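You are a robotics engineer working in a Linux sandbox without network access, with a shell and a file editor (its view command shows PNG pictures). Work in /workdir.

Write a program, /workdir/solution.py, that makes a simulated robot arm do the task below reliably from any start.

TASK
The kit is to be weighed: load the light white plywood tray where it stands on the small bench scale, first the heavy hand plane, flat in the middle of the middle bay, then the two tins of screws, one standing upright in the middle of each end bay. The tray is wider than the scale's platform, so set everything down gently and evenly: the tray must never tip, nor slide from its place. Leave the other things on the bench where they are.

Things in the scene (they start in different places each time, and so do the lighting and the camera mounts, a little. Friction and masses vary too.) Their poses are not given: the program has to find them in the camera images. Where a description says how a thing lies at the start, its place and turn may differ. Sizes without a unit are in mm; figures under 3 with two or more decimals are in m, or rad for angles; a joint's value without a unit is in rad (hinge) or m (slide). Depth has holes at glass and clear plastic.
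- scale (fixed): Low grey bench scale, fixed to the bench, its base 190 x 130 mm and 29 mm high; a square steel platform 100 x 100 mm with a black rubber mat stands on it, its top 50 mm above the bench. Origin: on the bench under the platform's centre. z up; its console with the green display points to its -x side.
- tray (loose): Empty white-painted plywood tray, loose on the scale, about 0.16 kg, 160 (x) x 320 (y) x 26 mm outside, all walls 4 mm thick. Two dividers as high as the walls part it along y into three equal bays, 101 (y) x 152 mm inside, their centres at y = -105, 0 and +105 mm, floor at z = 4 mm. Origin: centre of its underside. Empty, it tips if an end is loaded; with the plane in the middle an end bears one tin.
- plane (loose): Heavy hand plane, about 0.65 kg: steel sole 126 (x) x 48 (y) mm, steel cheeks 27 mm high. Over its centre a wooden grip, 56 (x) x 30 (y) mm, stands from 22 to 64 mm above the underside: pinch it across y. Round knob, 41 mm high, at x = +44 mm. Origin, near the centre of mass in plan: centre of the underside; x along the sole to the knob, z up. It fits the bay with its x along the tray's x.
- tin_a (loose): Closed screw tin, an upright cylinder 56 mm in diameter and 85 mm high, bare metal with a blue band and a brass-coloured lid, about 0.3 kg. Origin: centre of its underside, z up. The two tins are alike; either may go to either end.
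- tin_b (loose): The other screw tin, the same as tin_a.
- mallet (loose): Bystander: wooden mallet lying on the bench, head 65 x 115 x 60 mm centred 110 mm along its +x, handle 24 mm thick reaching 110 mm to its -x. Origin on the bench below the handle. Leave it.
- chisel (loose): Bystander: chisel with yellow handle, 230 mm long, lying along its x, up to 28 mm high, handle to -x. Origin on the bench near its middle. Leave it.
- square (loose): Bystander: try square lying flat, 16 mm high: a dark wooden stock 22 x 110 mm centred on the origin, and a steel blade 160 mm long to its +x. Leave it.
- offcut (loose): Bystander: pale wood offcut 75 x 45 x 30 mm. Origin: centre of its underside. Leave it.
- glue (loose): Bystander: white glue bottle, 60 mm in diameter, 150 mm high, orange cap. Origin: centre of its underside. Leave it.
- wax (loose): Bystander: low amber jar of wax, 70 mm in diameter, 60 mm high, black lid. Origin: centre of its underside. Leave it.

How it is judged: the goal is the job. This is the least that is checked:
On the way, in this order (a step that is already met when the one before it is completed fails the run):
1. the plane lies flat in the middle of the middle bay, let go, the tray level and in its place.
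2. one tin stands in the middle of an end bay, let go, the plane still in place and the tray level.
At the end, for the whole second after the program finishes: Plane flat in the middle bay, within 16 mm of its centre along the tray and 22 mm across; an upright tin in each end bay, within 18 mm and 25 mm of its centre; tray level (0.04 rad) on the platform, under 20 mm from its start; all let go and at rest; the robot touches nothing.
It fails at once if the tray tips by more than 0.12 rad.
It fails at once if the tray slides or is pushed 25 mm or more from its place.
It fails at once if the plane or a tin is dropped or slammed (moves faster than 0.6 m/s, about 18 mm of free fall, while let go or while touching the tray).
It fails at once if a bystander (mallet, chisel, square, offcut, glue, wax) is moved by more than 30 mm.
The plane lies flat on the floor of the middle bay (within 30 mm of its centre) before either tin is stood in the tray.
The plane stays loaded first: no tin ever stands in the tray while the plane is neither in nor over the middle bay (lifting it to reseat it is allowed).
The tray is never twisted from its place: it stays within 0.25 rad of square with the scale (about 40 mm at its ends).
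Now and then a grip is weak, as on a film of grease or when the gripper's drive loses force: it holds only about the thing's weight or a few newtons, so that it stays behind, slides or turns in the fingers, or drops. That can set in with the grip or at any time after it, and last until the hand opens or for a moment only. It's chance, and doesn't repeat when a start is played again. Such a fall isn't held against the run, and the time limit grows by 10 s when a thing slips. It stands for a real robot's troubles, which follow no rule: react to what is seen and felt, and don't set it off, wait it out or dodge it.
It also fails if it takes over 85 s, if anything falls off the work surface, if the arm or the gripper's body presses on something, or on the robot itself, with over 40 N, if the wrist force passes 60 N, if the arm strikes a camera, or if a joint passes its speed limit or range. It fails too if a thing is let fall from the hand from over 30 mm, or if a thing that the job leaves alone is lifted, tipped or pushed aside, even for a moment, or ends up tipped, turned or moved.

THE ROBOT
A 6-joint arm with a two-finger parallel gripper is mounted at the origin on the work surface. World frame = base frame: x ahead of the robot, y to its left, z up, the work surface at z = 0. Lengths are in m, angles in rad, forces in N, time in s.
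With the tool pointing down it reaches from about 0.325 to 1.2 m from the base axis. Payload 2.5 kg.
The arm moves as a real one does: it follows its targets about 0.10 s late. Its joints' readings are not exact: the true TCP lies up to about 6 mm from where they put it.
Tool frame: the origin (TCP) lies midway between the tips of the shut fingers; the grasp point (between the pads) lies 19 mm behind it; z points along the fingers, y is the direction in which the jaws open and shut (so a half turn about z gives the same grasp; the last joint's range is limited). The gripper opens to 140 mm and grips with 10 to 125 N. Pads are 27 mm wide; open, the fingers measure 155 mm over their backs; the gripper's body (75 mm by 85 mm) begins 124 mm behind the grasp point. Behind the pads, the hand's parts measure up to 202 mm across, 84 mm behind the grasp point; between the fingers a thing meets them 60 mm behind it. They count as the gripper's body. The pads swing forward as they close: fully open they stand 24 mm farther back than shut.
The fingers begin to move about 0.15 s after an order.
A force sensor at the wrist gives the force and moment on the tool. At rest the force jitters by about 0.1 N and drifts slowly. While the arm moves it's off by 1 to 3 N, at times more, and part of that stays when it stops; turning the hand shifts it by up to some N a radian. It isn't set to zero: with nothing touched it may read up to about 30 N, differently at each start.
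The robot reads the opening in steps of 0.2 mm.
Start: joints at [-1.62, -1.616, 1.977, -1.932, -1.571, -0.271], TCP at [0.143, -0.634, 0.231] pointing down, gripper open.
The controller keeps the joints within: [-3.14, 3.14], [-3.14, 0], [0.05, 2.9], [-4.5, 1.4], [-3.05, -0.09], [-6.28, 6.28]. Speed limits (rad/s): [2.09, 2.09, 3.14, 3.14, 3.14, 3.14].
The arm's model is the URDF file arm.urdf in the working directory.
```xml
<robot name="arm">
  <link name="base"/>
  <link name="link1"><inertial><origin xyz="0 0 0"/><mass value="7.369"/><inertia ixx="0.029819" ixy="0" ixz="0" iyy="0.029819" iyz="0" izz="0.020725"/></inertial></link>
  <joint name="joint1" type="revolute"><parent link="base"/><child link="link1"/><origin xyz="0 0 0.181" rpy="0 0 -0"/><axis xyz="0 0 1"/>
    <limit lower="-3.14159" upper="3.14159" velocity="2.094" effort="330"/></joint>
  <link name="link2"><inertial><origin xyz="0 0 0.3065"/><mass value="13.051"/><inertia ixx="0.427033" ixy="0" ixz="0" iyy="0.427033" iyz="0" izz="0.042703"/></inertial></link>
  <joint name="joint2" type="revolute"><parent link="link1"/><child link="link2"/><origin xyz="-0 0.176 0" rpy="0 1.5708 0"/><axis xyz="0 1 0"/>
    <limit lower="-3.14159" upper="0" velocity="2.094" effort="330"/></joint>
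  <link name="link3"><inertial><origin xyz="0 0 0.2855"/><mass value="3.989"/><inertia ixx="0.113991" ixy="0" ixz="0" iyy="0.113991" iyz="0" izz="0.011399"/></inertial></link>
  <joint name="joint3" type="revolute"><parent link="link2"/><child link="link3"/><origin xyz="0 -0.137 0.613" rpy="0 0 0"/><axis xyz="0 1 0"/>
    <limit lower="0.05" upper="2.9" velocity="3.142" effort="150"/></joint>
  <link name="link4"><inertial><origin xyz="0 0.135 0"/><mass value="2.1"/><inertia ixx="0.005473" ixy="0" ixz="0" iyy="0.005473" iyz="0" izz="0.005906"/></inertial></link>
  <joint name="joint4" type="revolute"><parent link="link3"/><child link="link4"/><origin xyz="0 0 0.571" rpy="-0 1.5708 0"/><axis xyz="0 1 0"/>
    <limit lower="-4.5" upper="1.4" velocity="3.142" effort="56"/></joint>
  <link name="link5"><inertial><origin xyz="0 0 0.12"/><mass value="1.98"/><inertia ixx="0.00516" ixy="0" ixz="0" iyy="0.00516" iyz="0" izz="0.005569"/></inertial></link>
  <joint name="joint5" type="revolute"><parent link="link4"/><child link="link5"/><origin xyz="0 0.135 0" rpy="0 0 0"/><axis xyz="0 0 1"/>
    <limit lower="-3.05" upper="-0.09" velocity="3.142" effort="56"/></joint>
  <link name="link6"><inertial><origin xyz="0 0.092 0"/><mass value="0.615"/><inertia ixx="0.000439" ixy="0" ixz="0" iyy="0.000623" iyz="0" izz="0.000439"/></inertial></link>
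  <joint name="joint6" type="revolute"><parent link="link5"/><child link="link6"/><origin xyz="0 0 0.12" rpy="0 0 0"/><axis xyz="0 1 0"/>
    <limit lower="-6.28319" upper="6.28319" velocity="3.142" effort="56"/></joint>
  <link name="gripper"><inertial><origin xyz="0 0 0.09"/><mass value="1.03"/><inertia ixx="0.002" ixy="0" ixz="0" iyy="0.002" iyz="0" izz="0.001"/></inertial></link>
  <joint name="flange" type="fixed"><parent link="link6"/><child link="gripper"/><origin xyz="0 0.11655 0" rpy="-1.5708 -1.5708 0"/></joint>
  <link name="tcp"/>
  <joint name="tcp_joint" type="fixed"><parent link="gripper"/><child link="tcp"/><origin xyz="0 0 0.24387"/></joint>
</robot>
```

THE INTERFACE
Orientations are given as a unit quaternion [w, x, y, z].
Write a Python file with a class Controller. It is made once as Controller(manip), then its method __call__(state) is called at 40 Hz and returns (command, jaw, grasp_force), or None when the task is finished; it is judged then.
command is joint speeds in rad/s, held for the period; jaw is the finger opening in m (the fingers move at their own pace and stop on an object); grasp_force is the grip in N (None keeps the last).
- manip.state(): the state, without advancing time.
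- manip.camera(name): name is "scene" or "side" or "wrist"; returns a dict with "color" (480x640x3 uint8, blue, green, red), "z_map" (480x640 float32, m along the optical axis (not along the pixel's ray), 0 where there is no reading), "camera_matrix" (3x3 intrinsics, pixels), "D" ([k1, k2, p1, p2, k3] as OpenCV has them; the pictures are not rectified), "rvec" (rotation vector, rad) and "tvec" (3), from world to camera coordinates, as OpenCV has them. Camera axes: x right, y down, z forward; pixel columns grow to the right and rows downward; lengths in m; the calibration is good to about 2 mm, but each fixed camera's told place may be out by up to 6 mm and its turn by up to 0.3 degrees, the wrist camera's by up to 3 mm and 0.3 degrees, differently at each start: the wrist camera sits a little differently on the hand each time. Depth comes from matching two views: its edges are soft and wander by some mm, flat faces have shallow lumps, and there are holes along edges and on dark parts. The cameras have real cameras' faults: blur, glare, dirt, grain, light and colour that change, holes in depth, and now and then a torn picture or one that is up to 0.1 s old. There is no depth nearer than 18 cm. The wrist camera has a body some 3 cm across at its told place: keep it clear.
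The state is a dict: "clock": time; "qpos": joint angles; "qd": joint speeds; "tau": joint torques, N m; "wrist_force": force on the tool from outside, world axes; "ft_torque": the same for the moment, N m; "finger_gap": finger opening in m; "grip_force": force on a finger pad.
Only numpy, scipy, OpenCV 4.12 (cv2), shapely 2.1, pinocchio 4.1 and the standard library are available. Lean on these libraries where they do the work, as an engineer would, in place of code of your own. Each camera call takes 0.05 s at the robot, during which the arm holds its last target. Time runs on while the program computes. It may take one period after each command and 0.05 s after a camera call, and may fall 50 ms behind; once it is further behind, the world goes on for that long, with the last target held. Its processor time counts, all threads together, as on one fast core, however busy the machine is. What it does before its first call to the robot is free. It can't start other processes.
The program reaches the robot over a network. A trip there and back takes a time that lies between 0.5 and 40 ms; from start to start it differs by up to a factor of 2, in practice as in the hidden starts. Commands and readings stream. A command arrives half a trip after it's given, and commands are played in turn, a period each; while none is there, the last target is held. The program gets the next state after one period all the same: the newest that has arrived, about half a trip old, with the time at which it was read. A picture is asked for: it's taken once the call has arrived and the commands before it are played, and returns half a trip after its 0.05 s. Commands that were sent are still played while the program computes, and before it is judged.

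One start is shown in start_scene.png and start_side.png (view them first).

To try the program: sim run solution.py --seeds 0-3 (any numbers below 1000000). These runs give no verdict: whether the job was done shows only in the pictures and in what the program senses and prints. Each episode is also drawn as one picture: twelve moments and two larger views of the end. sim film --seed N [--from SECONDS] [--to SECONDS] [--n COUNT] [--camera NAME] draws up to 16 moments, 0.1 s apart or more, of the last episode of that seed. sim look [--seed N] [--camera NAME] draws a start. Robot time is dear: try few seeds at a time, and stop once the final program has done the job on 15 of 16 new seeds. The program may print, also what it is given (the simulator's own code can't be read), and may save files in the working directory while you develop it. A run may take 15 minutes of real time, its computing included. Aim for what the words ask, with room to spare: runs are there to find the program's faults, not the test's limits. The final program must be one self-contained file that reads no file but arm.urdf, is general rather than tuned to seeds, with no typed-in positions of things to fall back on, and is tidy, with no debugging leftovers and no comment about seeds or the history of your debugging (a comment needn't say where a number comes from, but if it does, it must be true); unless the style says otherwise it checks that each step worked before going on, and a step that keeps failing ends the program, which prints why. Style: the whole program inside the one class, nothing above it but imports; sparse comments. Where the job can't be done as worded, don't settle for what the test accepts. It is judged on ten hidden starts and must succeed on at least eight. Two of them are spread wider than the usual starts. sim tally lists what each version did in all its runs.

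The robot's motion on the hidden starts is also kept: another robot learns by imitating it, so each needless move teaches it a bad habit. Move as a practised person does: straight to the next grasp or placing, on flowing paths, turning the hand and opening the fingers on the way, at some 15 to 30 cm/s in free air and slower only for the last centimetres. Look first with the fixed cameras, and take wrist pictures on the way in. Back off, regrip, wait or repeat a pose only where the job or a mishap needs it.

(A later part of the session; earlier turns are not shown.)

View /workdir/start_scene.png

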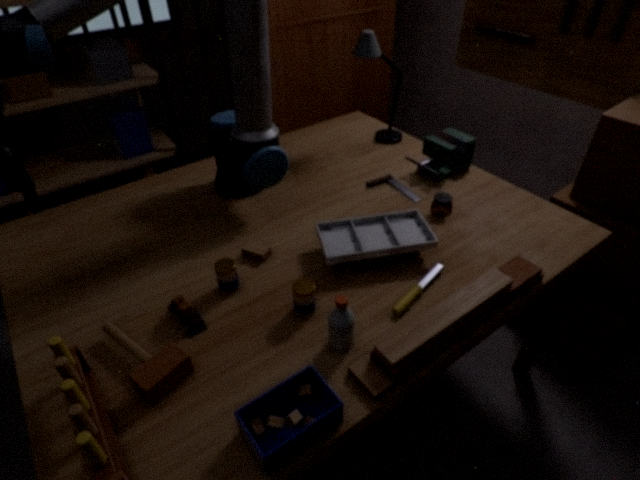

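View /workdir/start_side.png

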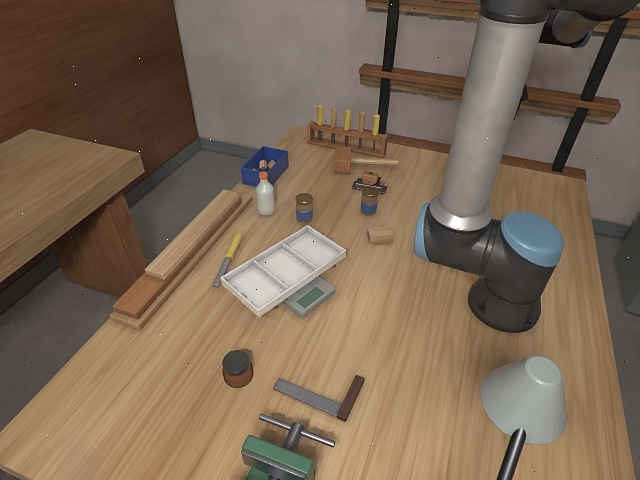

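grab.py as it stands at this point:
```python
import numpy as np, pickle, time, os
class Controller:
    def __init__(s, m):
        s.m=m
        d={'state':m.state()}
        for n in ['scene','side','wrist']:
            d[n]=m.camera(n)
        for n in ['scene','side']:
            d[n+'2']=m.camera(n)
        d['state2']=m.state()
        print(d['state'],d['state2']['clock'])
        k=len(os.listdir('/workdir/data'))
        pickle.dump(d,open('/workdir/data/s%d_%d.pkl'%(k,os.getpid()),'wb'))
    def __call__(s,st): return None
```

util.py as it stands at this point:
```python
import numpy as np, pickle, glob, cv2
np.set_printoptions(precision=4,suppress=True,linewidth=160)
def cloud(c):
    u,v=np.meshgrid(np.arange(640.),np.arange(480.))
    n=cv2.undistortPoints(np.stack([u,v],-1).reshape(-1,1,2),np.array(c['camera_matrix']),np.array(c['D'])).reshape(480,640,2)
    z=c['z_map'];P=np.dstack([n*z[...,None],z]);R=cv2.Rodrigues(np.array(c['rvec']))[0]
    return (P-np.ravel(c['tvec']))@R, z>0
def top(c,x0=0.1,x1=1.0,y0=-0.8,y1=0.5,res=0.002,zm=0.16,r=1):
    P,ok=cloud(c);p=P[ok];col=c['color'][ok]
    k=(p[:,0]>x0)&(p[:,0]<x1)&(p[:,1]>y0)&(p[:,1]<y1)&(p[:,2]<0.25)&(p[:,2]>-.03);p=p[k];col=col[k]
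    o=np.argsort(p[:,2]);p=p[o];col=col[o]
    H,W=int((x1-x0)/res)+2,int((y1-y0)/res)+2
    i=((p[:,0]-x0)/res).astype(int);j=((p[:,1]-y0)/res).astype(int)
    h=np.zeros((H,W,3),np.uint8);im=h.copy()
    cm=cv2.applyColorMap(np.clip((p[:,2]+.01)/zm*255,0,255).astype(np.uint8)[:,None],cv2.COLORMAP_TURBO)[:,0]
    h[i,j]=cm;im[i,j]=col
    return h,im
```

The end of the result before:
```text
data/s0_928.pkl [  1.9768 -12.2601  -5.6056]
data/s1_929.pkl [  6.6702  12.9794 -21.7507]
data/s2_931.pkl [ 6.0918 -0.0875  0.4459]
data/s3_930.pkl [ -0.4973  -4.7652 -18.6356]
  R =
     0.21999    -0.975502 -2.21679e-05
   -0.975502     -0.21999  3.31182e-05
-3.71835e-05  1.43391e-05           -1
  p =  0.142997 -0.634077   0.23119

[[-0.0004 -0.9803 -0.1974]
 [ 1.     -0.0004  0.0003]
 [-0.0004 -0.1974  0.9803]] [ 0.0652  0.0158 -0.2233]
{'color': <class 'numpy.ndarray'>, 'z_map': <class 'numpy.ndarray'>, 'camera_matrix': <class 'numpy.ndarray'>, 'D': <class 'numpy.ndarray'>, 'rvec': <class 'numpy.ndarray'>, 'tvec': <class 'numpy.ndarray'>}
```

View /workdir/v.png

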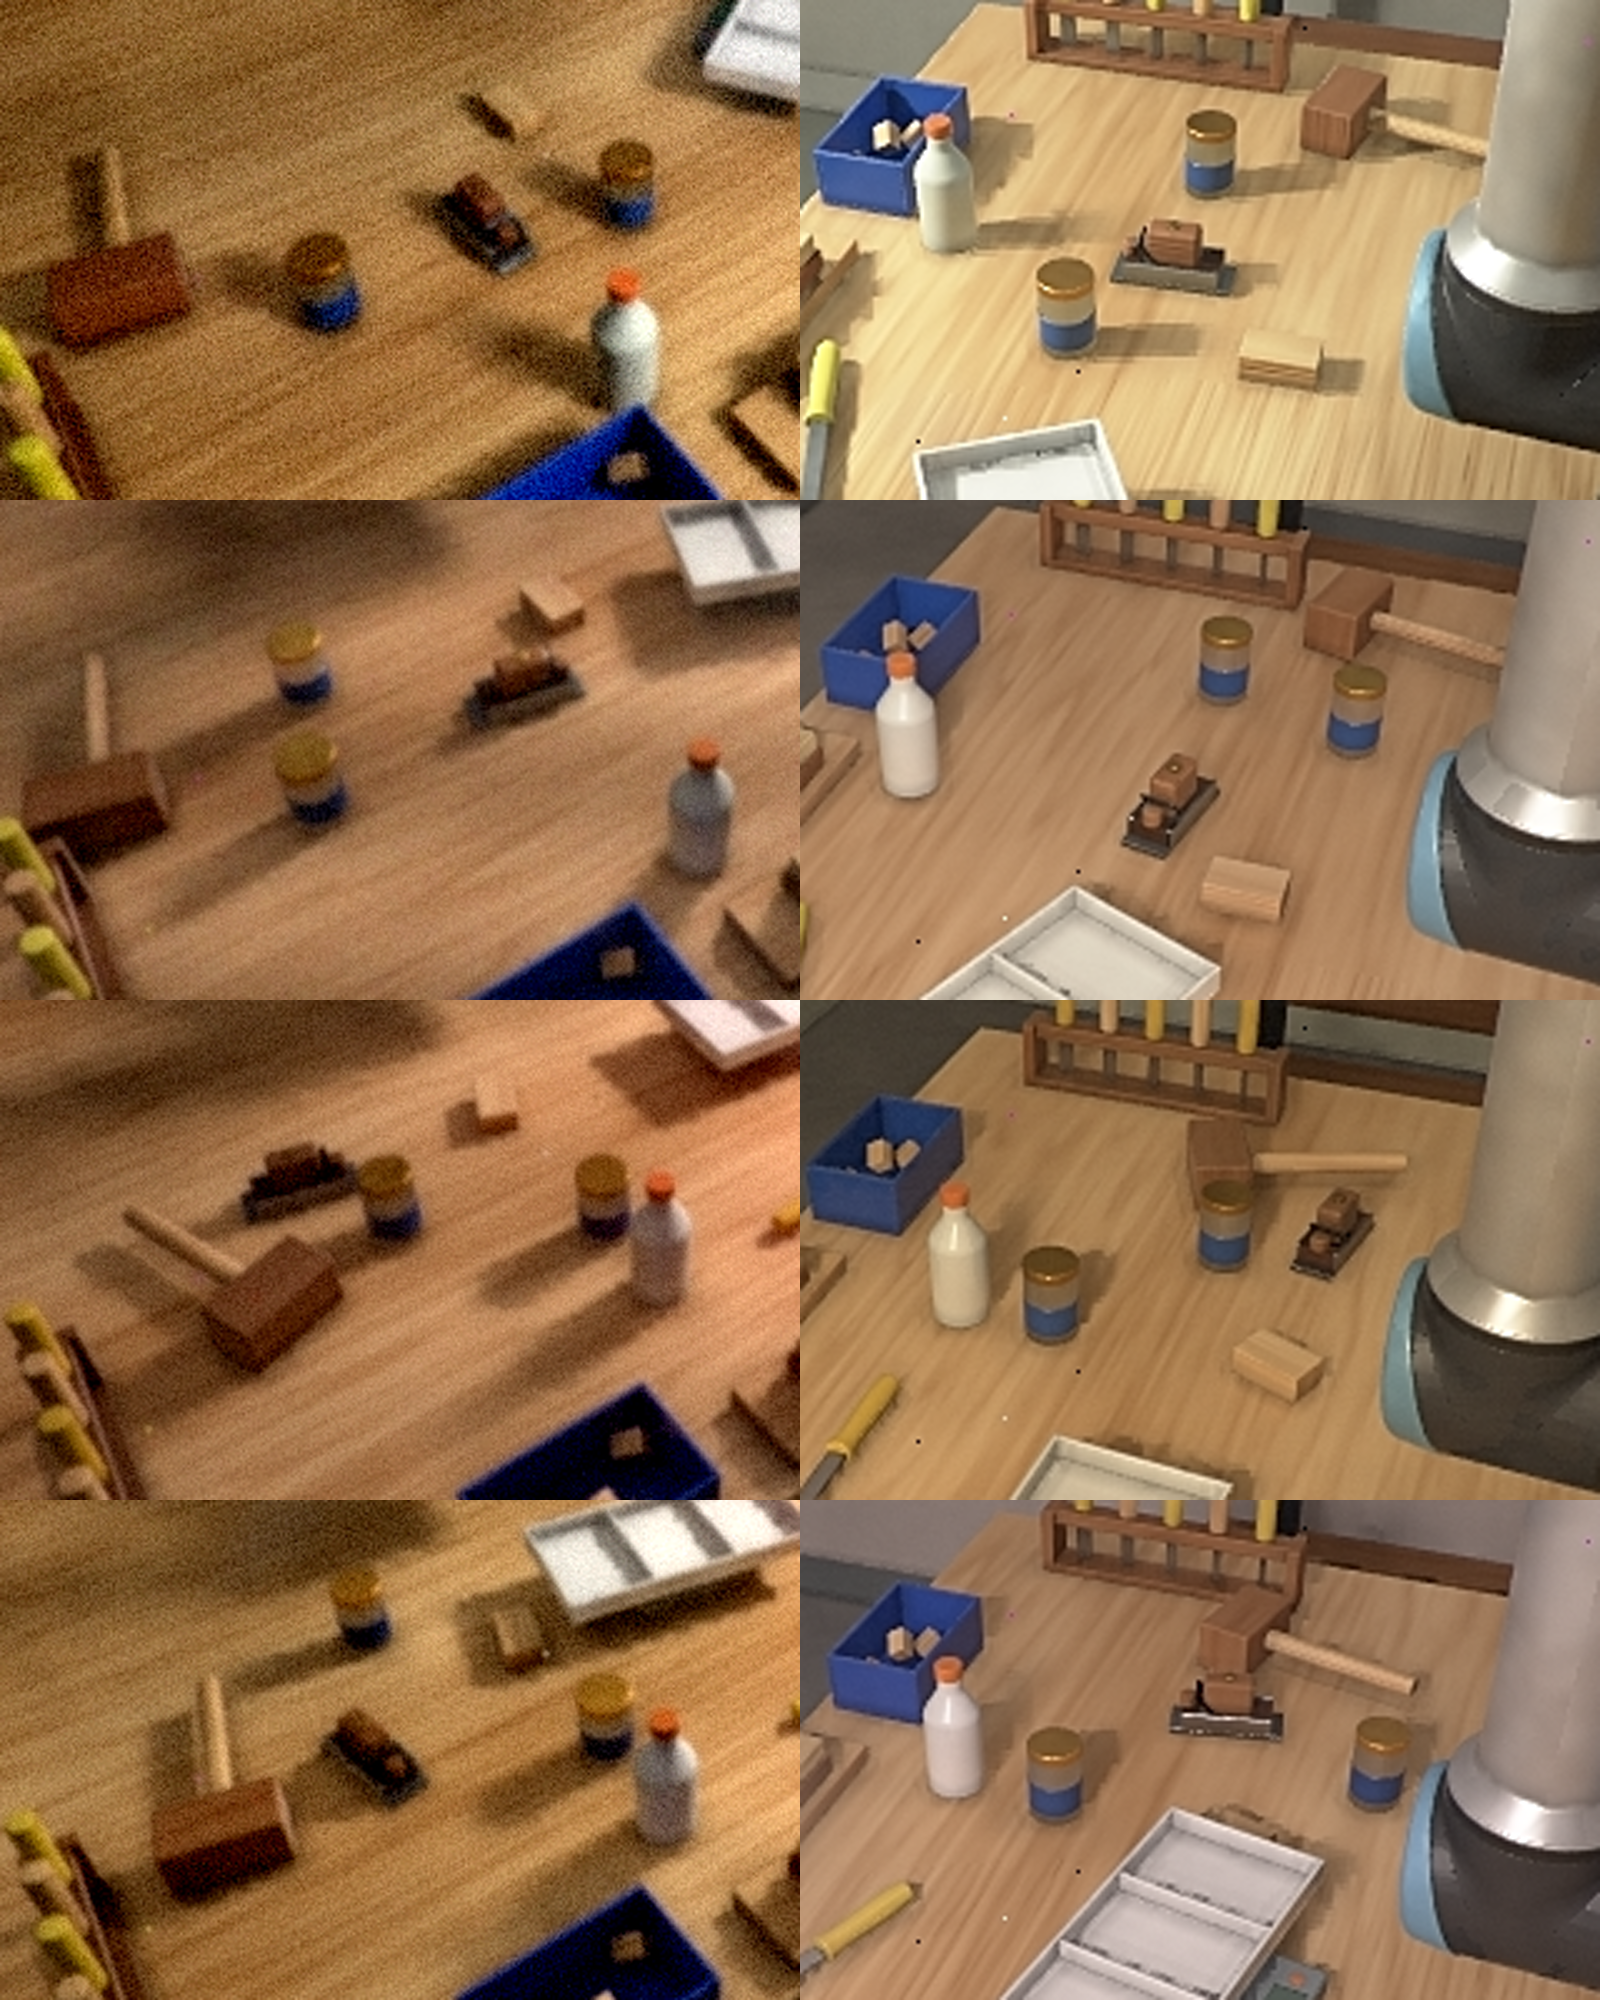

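```bash
cd /workdir; mv data/s0_928.pkl data/st001.pkl; mv data/s1_929.pkl data/st000.pkl; mv data/s2_931.pkl data/st003.pkl; mv data/s3_930.pkl data/st002.pkl
cat > grab.py <<'E'
import numpy as np, pickle, time, os
class Controller:
    def __init__(s, m):
        d={'state':m.state()}
        for n in ['scene','side','wrist']:
            d[n]=m.camera(n)
        for n in ['scene','side']:
            d[n+'2']=m.camera(n)
        f='/workdir/data/tmp%d.pkl'%os.getpid()
        pickle.dump(d,open(f,'wb'));print('FILE',f)
    def __call__(s,st): return None
E
sim run grab.py --seeds 4-15 > log.txt; python3 - <<'E'
import re,os
for s,f in re.findall(r'seed (\d+):.*?FILE (\S+)',open('log.txt').read(),re.S): os.rename(f,'data/st%03d.pkl'%int(s))
E
cat > view4.py <<'E'
from util import *
ims=[]
for f in sorted(glob.glob('data/st*.pkl'))[4:]:
    d=pickle.load(open(f,'rb'))
    ims.append(d['side']['color'][90:450,130:530])
cv2.imwrite('v.png',np.vstack([np.hstack(ims[i:i+4]) for i in range(0,12,4)]))
E
python3 view4.py; ls data
```

View /workdir/v.png

```text
st000.pkl
st001.pkl
st002.pkl
st003.pkl
st004.pkl
st005.pkl
st006.pkl
st007.pkl
st008.pkl
st009.pkl
st010.pkl
st011.pkl
st012.pkl
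st013.pkl
st014.pkl
st015.pkl
```

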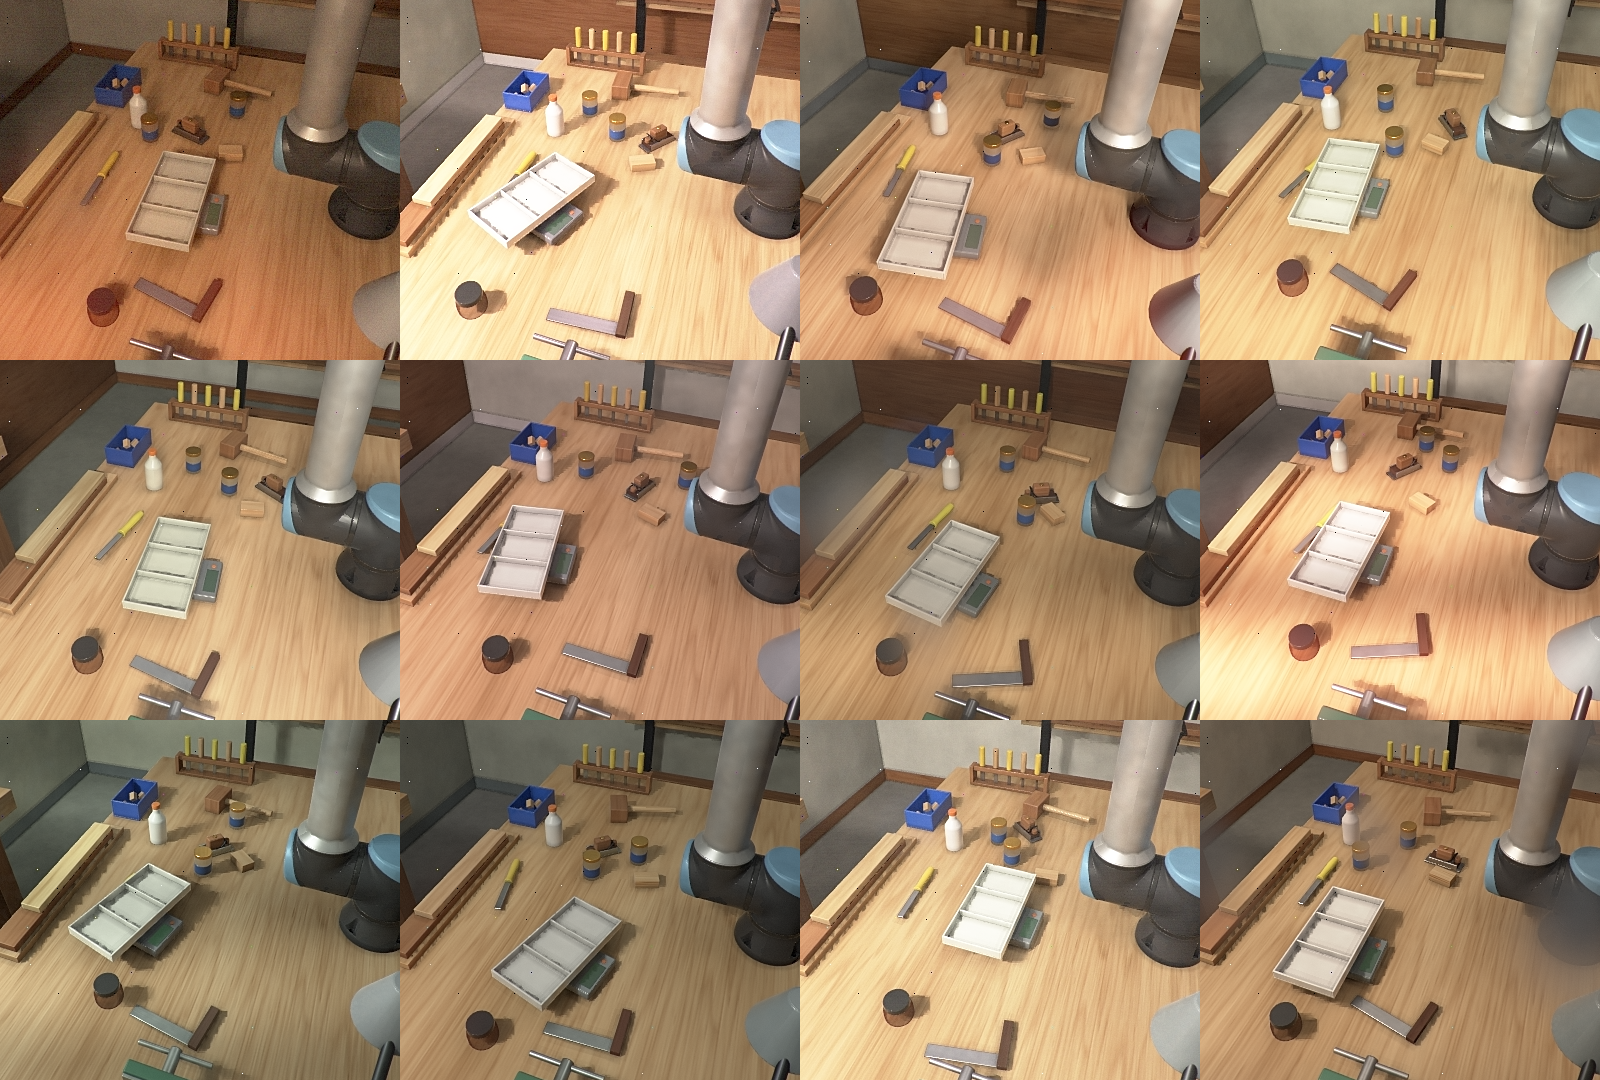

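```bash
cd /workdir; cat > carve.py <<'E'
from util import *
import time
from scipy import ndimage as ndi
def prep(c):
    K=c['camera_matrix'];m1,m2=cv2.initUndistortRectifyMap(K,c['D'],None,K,(640,480),cv2.CV_32FC1)
    z=cv2.remap(c['z_map'],m1,m2,cv2.INTER_NEAREST);col=cv2.remap(c['color'],m1,m2,cv2.INTER_LINEAR)
    R=cv2.Rodrigues(c['rvec'])[0];o=-R.T@c['tvec']
    u,v=np.meshgrid(np.arange(640.),np.arange(480.))
    rays=np.dstack([(u-K[0,2])/K[0,0],(v-K[1,2])/K[1,1],np.ones_like(u)])@R
    P=o+rays*z[...,None]
    p=P[::4,::4][z[::4,::4]>0];p=p[(abs(p[:,2])<.025)&(np.hypot(p[:,0],p[:,1])<1)&(p[:,0]>0)]
    A=np.c_[p[:,:2],np.ones(len(p))];k=abs(p[:,2]-np.median(p[:,2]))<.008
    for i in range(3):
        w=np.linalg.lstsq(A[k],p[k,2],rcond=None)[0];k=abs(p[:,2]-A@w)<.005
    f=o[2]/(o[2]-(P[...,0]*w[0]+P[...,1]*w[1]+w[2]))
    P=o+rays*(z*f)[...,None]
    h=P[...,2].astype(np.float32);h[z==0]=9
    m=cv2.medianBlur(h,5);h=np.where(z==0,m,h)
    return dict(h=h,M=K@np.c_[R,c['tvec']],col=col,P=P,ok=z>0)
res=.004;x0,y0=0.1,-.8;nx,ny=225,350
def hull(vs):
    H=np.full((nx,ny),.2,np.float32)
    for z in np.arange(.2,0,-.004):
        G=np.array([[0,res,x0],[res,0,y0],[0,0,z],[0,0,1]])
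        for v in vs:
            w=cv2.warpPerspective(v['h'],v['M']@G,(ny,nx),flags=cv2.INTER_NEAREST|cv2.WARP_INVERSE_MAP,borderValue=9)
            H[w<z]=z-.002
    return H
if __name__=='__main__':
    ims=[]
    for f in sorted(glob.glob('data/st*.pkl'))[:12]:
        d=pickle.load(open(f,'rb'));t=time.time()
        vs=[prep(d[n]) for n in ['scene','side']];t1=time.time();H=hull(vs);print(t1-t,time.time()-t1)
        ims.append(cv2.resize(cv2.applyColorMap(np.clip(H/.13*255,0,255).astype(np.uint8),cv2.COLORMAP_TURBO),None,fx=1.8,fy=1.8,interpolation=cv2.INTER_NEAREST))
    cv2.imwrite('v.png',np.vstack([np.hstack(ims[i:i+3]) for i in range(0,12,3)]))
E
python3 carve.py
```

View /workdir/v.png

```text
0.39789485931396484 0.196305513381958
0.3852040767669678 0.2669546604156494
0.2605476379394531 0.07592225074768066
0.23711776733398438 0.1212151050567627
0.23689007759094238 0.0954434871673584
0.2226419448852539 0.08037114143371582
0.20496368408203125 0.0716712474822998
0.20766258239746094 0.1788625717163086
0.17955684661865234 0.1571204662322998
0.21838855743408203 0.25711488723754883
0.2588047981262207 0.2700924873352051
0.2452833652496338 0.25256919860839844
```

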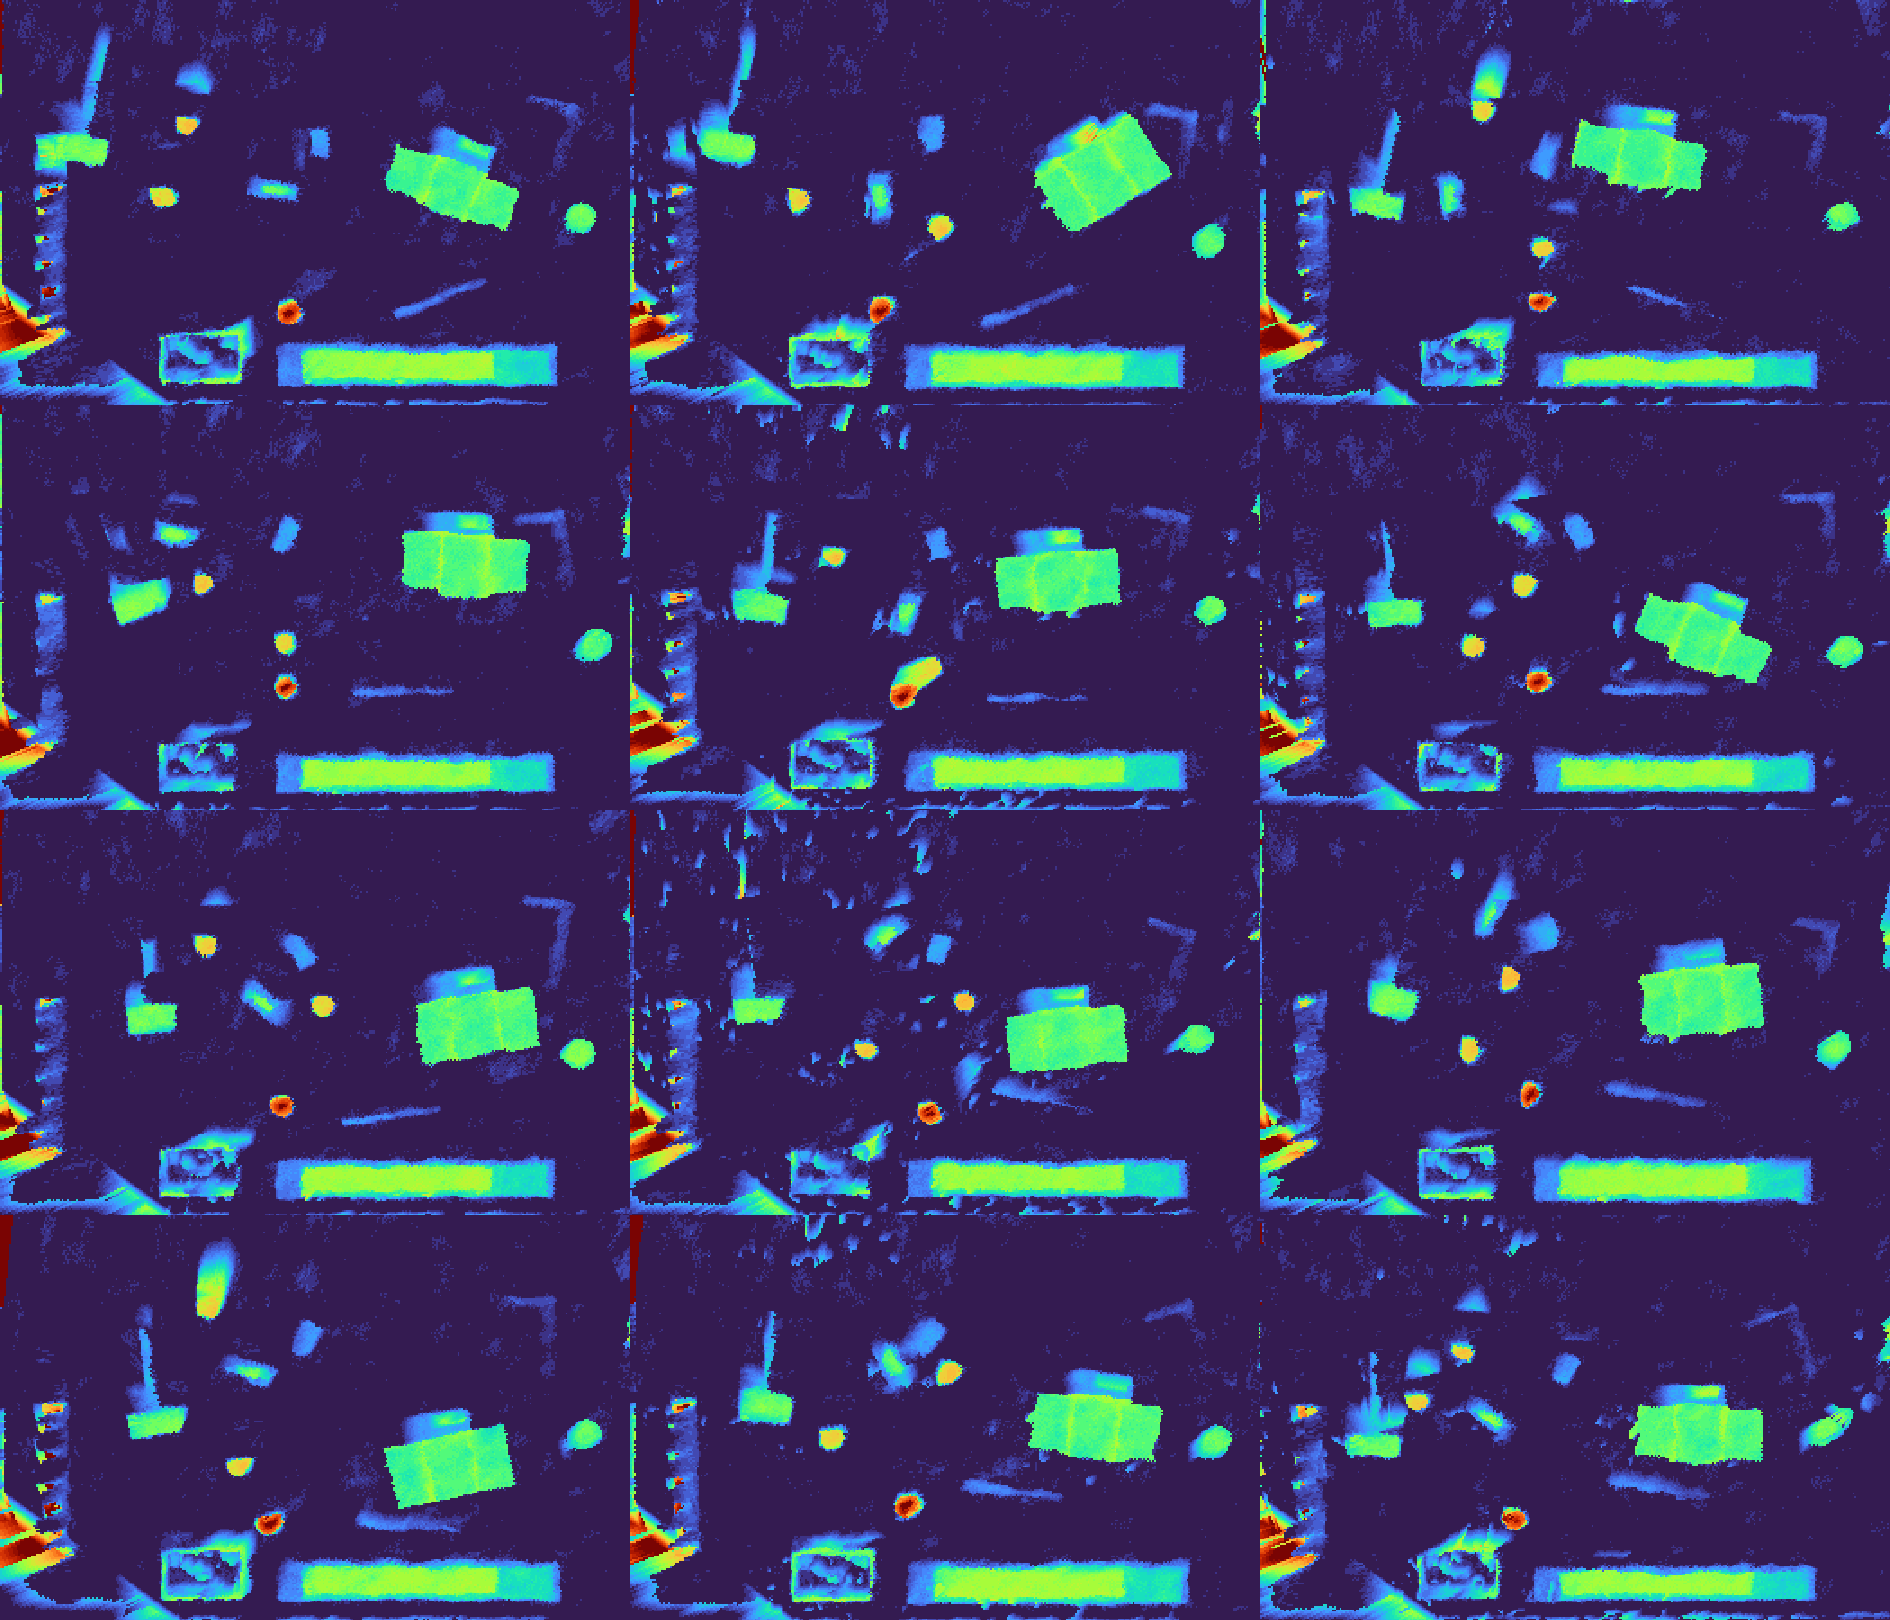

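```bash
cd /workdir; cat > explore.py <<'E'
import numpy as np, pickle, cv2, pinocchio as pin
from scipy.spatial.transform import Rotation as Rot
class Controller:
    def __init__(s,m):
        s.m=m;s.model=pin.buildModelFromUrdf('arm.urdf');s.data=s.model.createData();s.f=s.model.getFrameId('tcp')
        u,v=np.meshgrid(np.arange(0,640.,2),np.arange(0,480.,2))
        s.st=m.state();s.q=s.st['qpos'].copy();s.jaw=.14;s.force=60;s.log=[];s.pics=[]
        T=s.fk(s.q);s.x=np.r_[T.translation,np.arctan2(T.rotation[1,0],T.rotation[0,0])]
        s.g=s.run()
    def fk(s,q):
        pin.framesForwardKinematics(s.model,s.data,q);return s.data.oMf[s.f].copy()
    def ik(s,x):
        G=pin.SE3(Rot.from_euler('ZX',[x[3],np.pi]).as_matrix(),x[:3].copy());q=s.q.copy()
        for i in range(3):
            e=pin.log6(s.fk(q).actInv(G)).vector;q+=np.linalg.solve(pin.computeFrameJacobian(s.model,s.data,q,s.f),e)
        return q
    def __call__(s,st):
        s.st=st
        try: next(s.g)
        except StopIteration:
            pickle.dump((s.log,s.pics),open('/workdir/data/explore.pkl','wb'));return None
        q=s.ik(s.x);v=(q-s.q)/.025;s.q=q
        s.log.append(dict(st,x=s.x.copy(),qref=q,jaw=s.jaw,p=s.fk(st['qpos']).translation.copy()))
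        return v,s.jaw,s.force
    def pic(s,tag,n='wrist'):
        c=s.m.camera(n);s.pics.append((tag,n,c,s.st,s.m.state()));return c
    def move(s,g,T,pics=()):
        a=s.x.copy();g=np.array(g);n=int(T/.025)
        for i in range(1,n+1):
            t=i/n;s.x=a+(g-a)*(10*t**3-15*t**4+6*t**5);yield
            if i in pics: s.pic('mv')
    def wait(s,T):
        for i in range(int(T/.025)):yield
    def cloud(s,c):
        u,v=np.meshgrid(np.arange(0,640.,2),np.arange(0,480.,2))
        n=cv2.undistortPoints(np.stack([u,v],-1).reshape(-1,1,2),c['camera_matrix'],c['D']).reshape(-1,2)
        z=c['z_map'][::2,::2].ravel();P=np.c_[n*z[:,None],z][z>0];return (P-c['tvec'])@cv2.Rodrigues(c['rvec'])[0]
    def touch(s,v,thr):
        yield from s.wait(.3);f0=s.st['wrist_force'][2]
        for i in range(160):
            s.x[2]-=v*.025;yield
            if s.st['wrist_force'][2]-f0>thr:break
        yield from s.wait(.6)
    def run(s):
        s.jaw=.08
        yield from s.move([.518,-.196,.17,-1.69],3.0,(60,70,80,90,100,110))
        yield from s.wait(.4);p=s.cloud(s.pic('plane17'))
        p=p[(np.hypot(p[:,0]-.518,p[:,1]+.196)<.05)&(p[:,2]>.054)&(p[:,2]<.08)]
        (cx,cy),(w,h),a=cv2.minAreaRect(p[:,:2].astype(np.float32));a=np.radians(a+(90 if h>w else 0));a=(a+1.69+np.pi/2)%np.pi-np.pi/2-1.69;print(cx,cy,w,h,a,np.median(p[:,2]))
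        zt=np.median(p[:,2])
        yield from s.move([cx,cy,.11,a],.6);yield from s.wait(.3);s.pic('plane11')
        yield from s.move([cx,cy,zt-.030,a],.8);yield from s.wait(.3);s.pic('plane3')
        s.jaw=0;yield from s.wait(1.2);s.pic('gripped')
        yield from s.move([cx,cy,.19,a],1.0);yield from s.wait(.3);s.pic('lifted')
        yield from s.move([.52,.21,.19,-.3],2.5,(60,70,80,90));yield from s.wait(.3);s.pic('tray19');s.pic('tray19','side');s.pic('tray19','scene')
        yield from s.move([.52,.21,.14,-.3],.6);yield from s.wait(.3);s.pic('tray14')
        yield from s.move([cx,cy,.14,a],2.5)
        yield from s.move([cx,cy,zt-.022,a],.9);yield from s.touch(.01,4)
        s.jaw=.07;yield from s.wait(.8)
        yield from s.move([cx,cy,.17,a],.9);s.jaw=.10
        yield from s.move([.536,-.438,.17,-.6],1.6);yield from s.wait(.3);p=s.cloud(s.pic('tin17'))
        p=p[(np.hypot(p[:,0]-.536,p[:,1]+.438)<.05)&(p[:,2]>.075)&(p[:,2]<.1)]
        (cx,cy),r=cv2.minEnclosingCircle(p[:,:2].astype(np.float32));zt=np.median(p[:,2]);print(cx,cy,r,zt)
        yield from s.move([cx,cy,zt-.045,-.6],1.0);yield from s.wait(.2);s.pic('tin4')
        s.jaw=0;s.force=40;yield from s.wait(1.2);s.pic('tingrip')
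        yield from s.move([cx,cy,.14,-.6],.8);yield from s.wait(.3);s.pic('tinlift')
        yield from s.move([cx,cy,zt-.035,-.6],.9);yield from s.touch(.02,2)
        s.jaw=.09;yield from s.wait(.8)
E
sim run explore.py --seeds 0; cat > view5.py <<'E'
from util import *
log,pics=pickle.load(open('data/explore.pkl','rb'))
ims=[]
for tag,n,c,a,b in pics:
    if tag=='mv' or n!='wrist':continue
    P,ok=cloud(c);cm=cv2.applyColorMap(np.clip((P[...,2]+.01)/.2*255,0,255).astype(np.uint8),cv2.COLORMAP_TURBO);cm[~ok]=0
    im=np.hstack([c['color'],cm]);cv2.putText(im,tag,(10,30),0,1,(255,255,255),2);ims.append(cv2.resize(im,None,fx=.75,fy=.75))
ims.append(ims[0]*0)
cv2.imwrite('v.png',np.vstack([np.hstack(ims[i:i+2]) for i in range(0,12,2)]))
E
python3 view5.py
```

View /workdir/v.png

```text
seed 0: ran (29.07 s)
  peaks (forces smoothed over 0.04 s; joint_speed as a share of its limit): {'wrist_N': 25.53, 'joint_speed': 0.52}
  printed:
    0.5242323279380798 -0.18869155645370483 0.05879070982336998 0.02943781390786171 -1.7438743670908194 0.06296328005439825
    0.5413338541984558 -0.43456265330314636 0.028941651806235313 0.08466893311068716
seed 0 drawn, picture: /workdir/pics/film_17_0.png
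1 run
```

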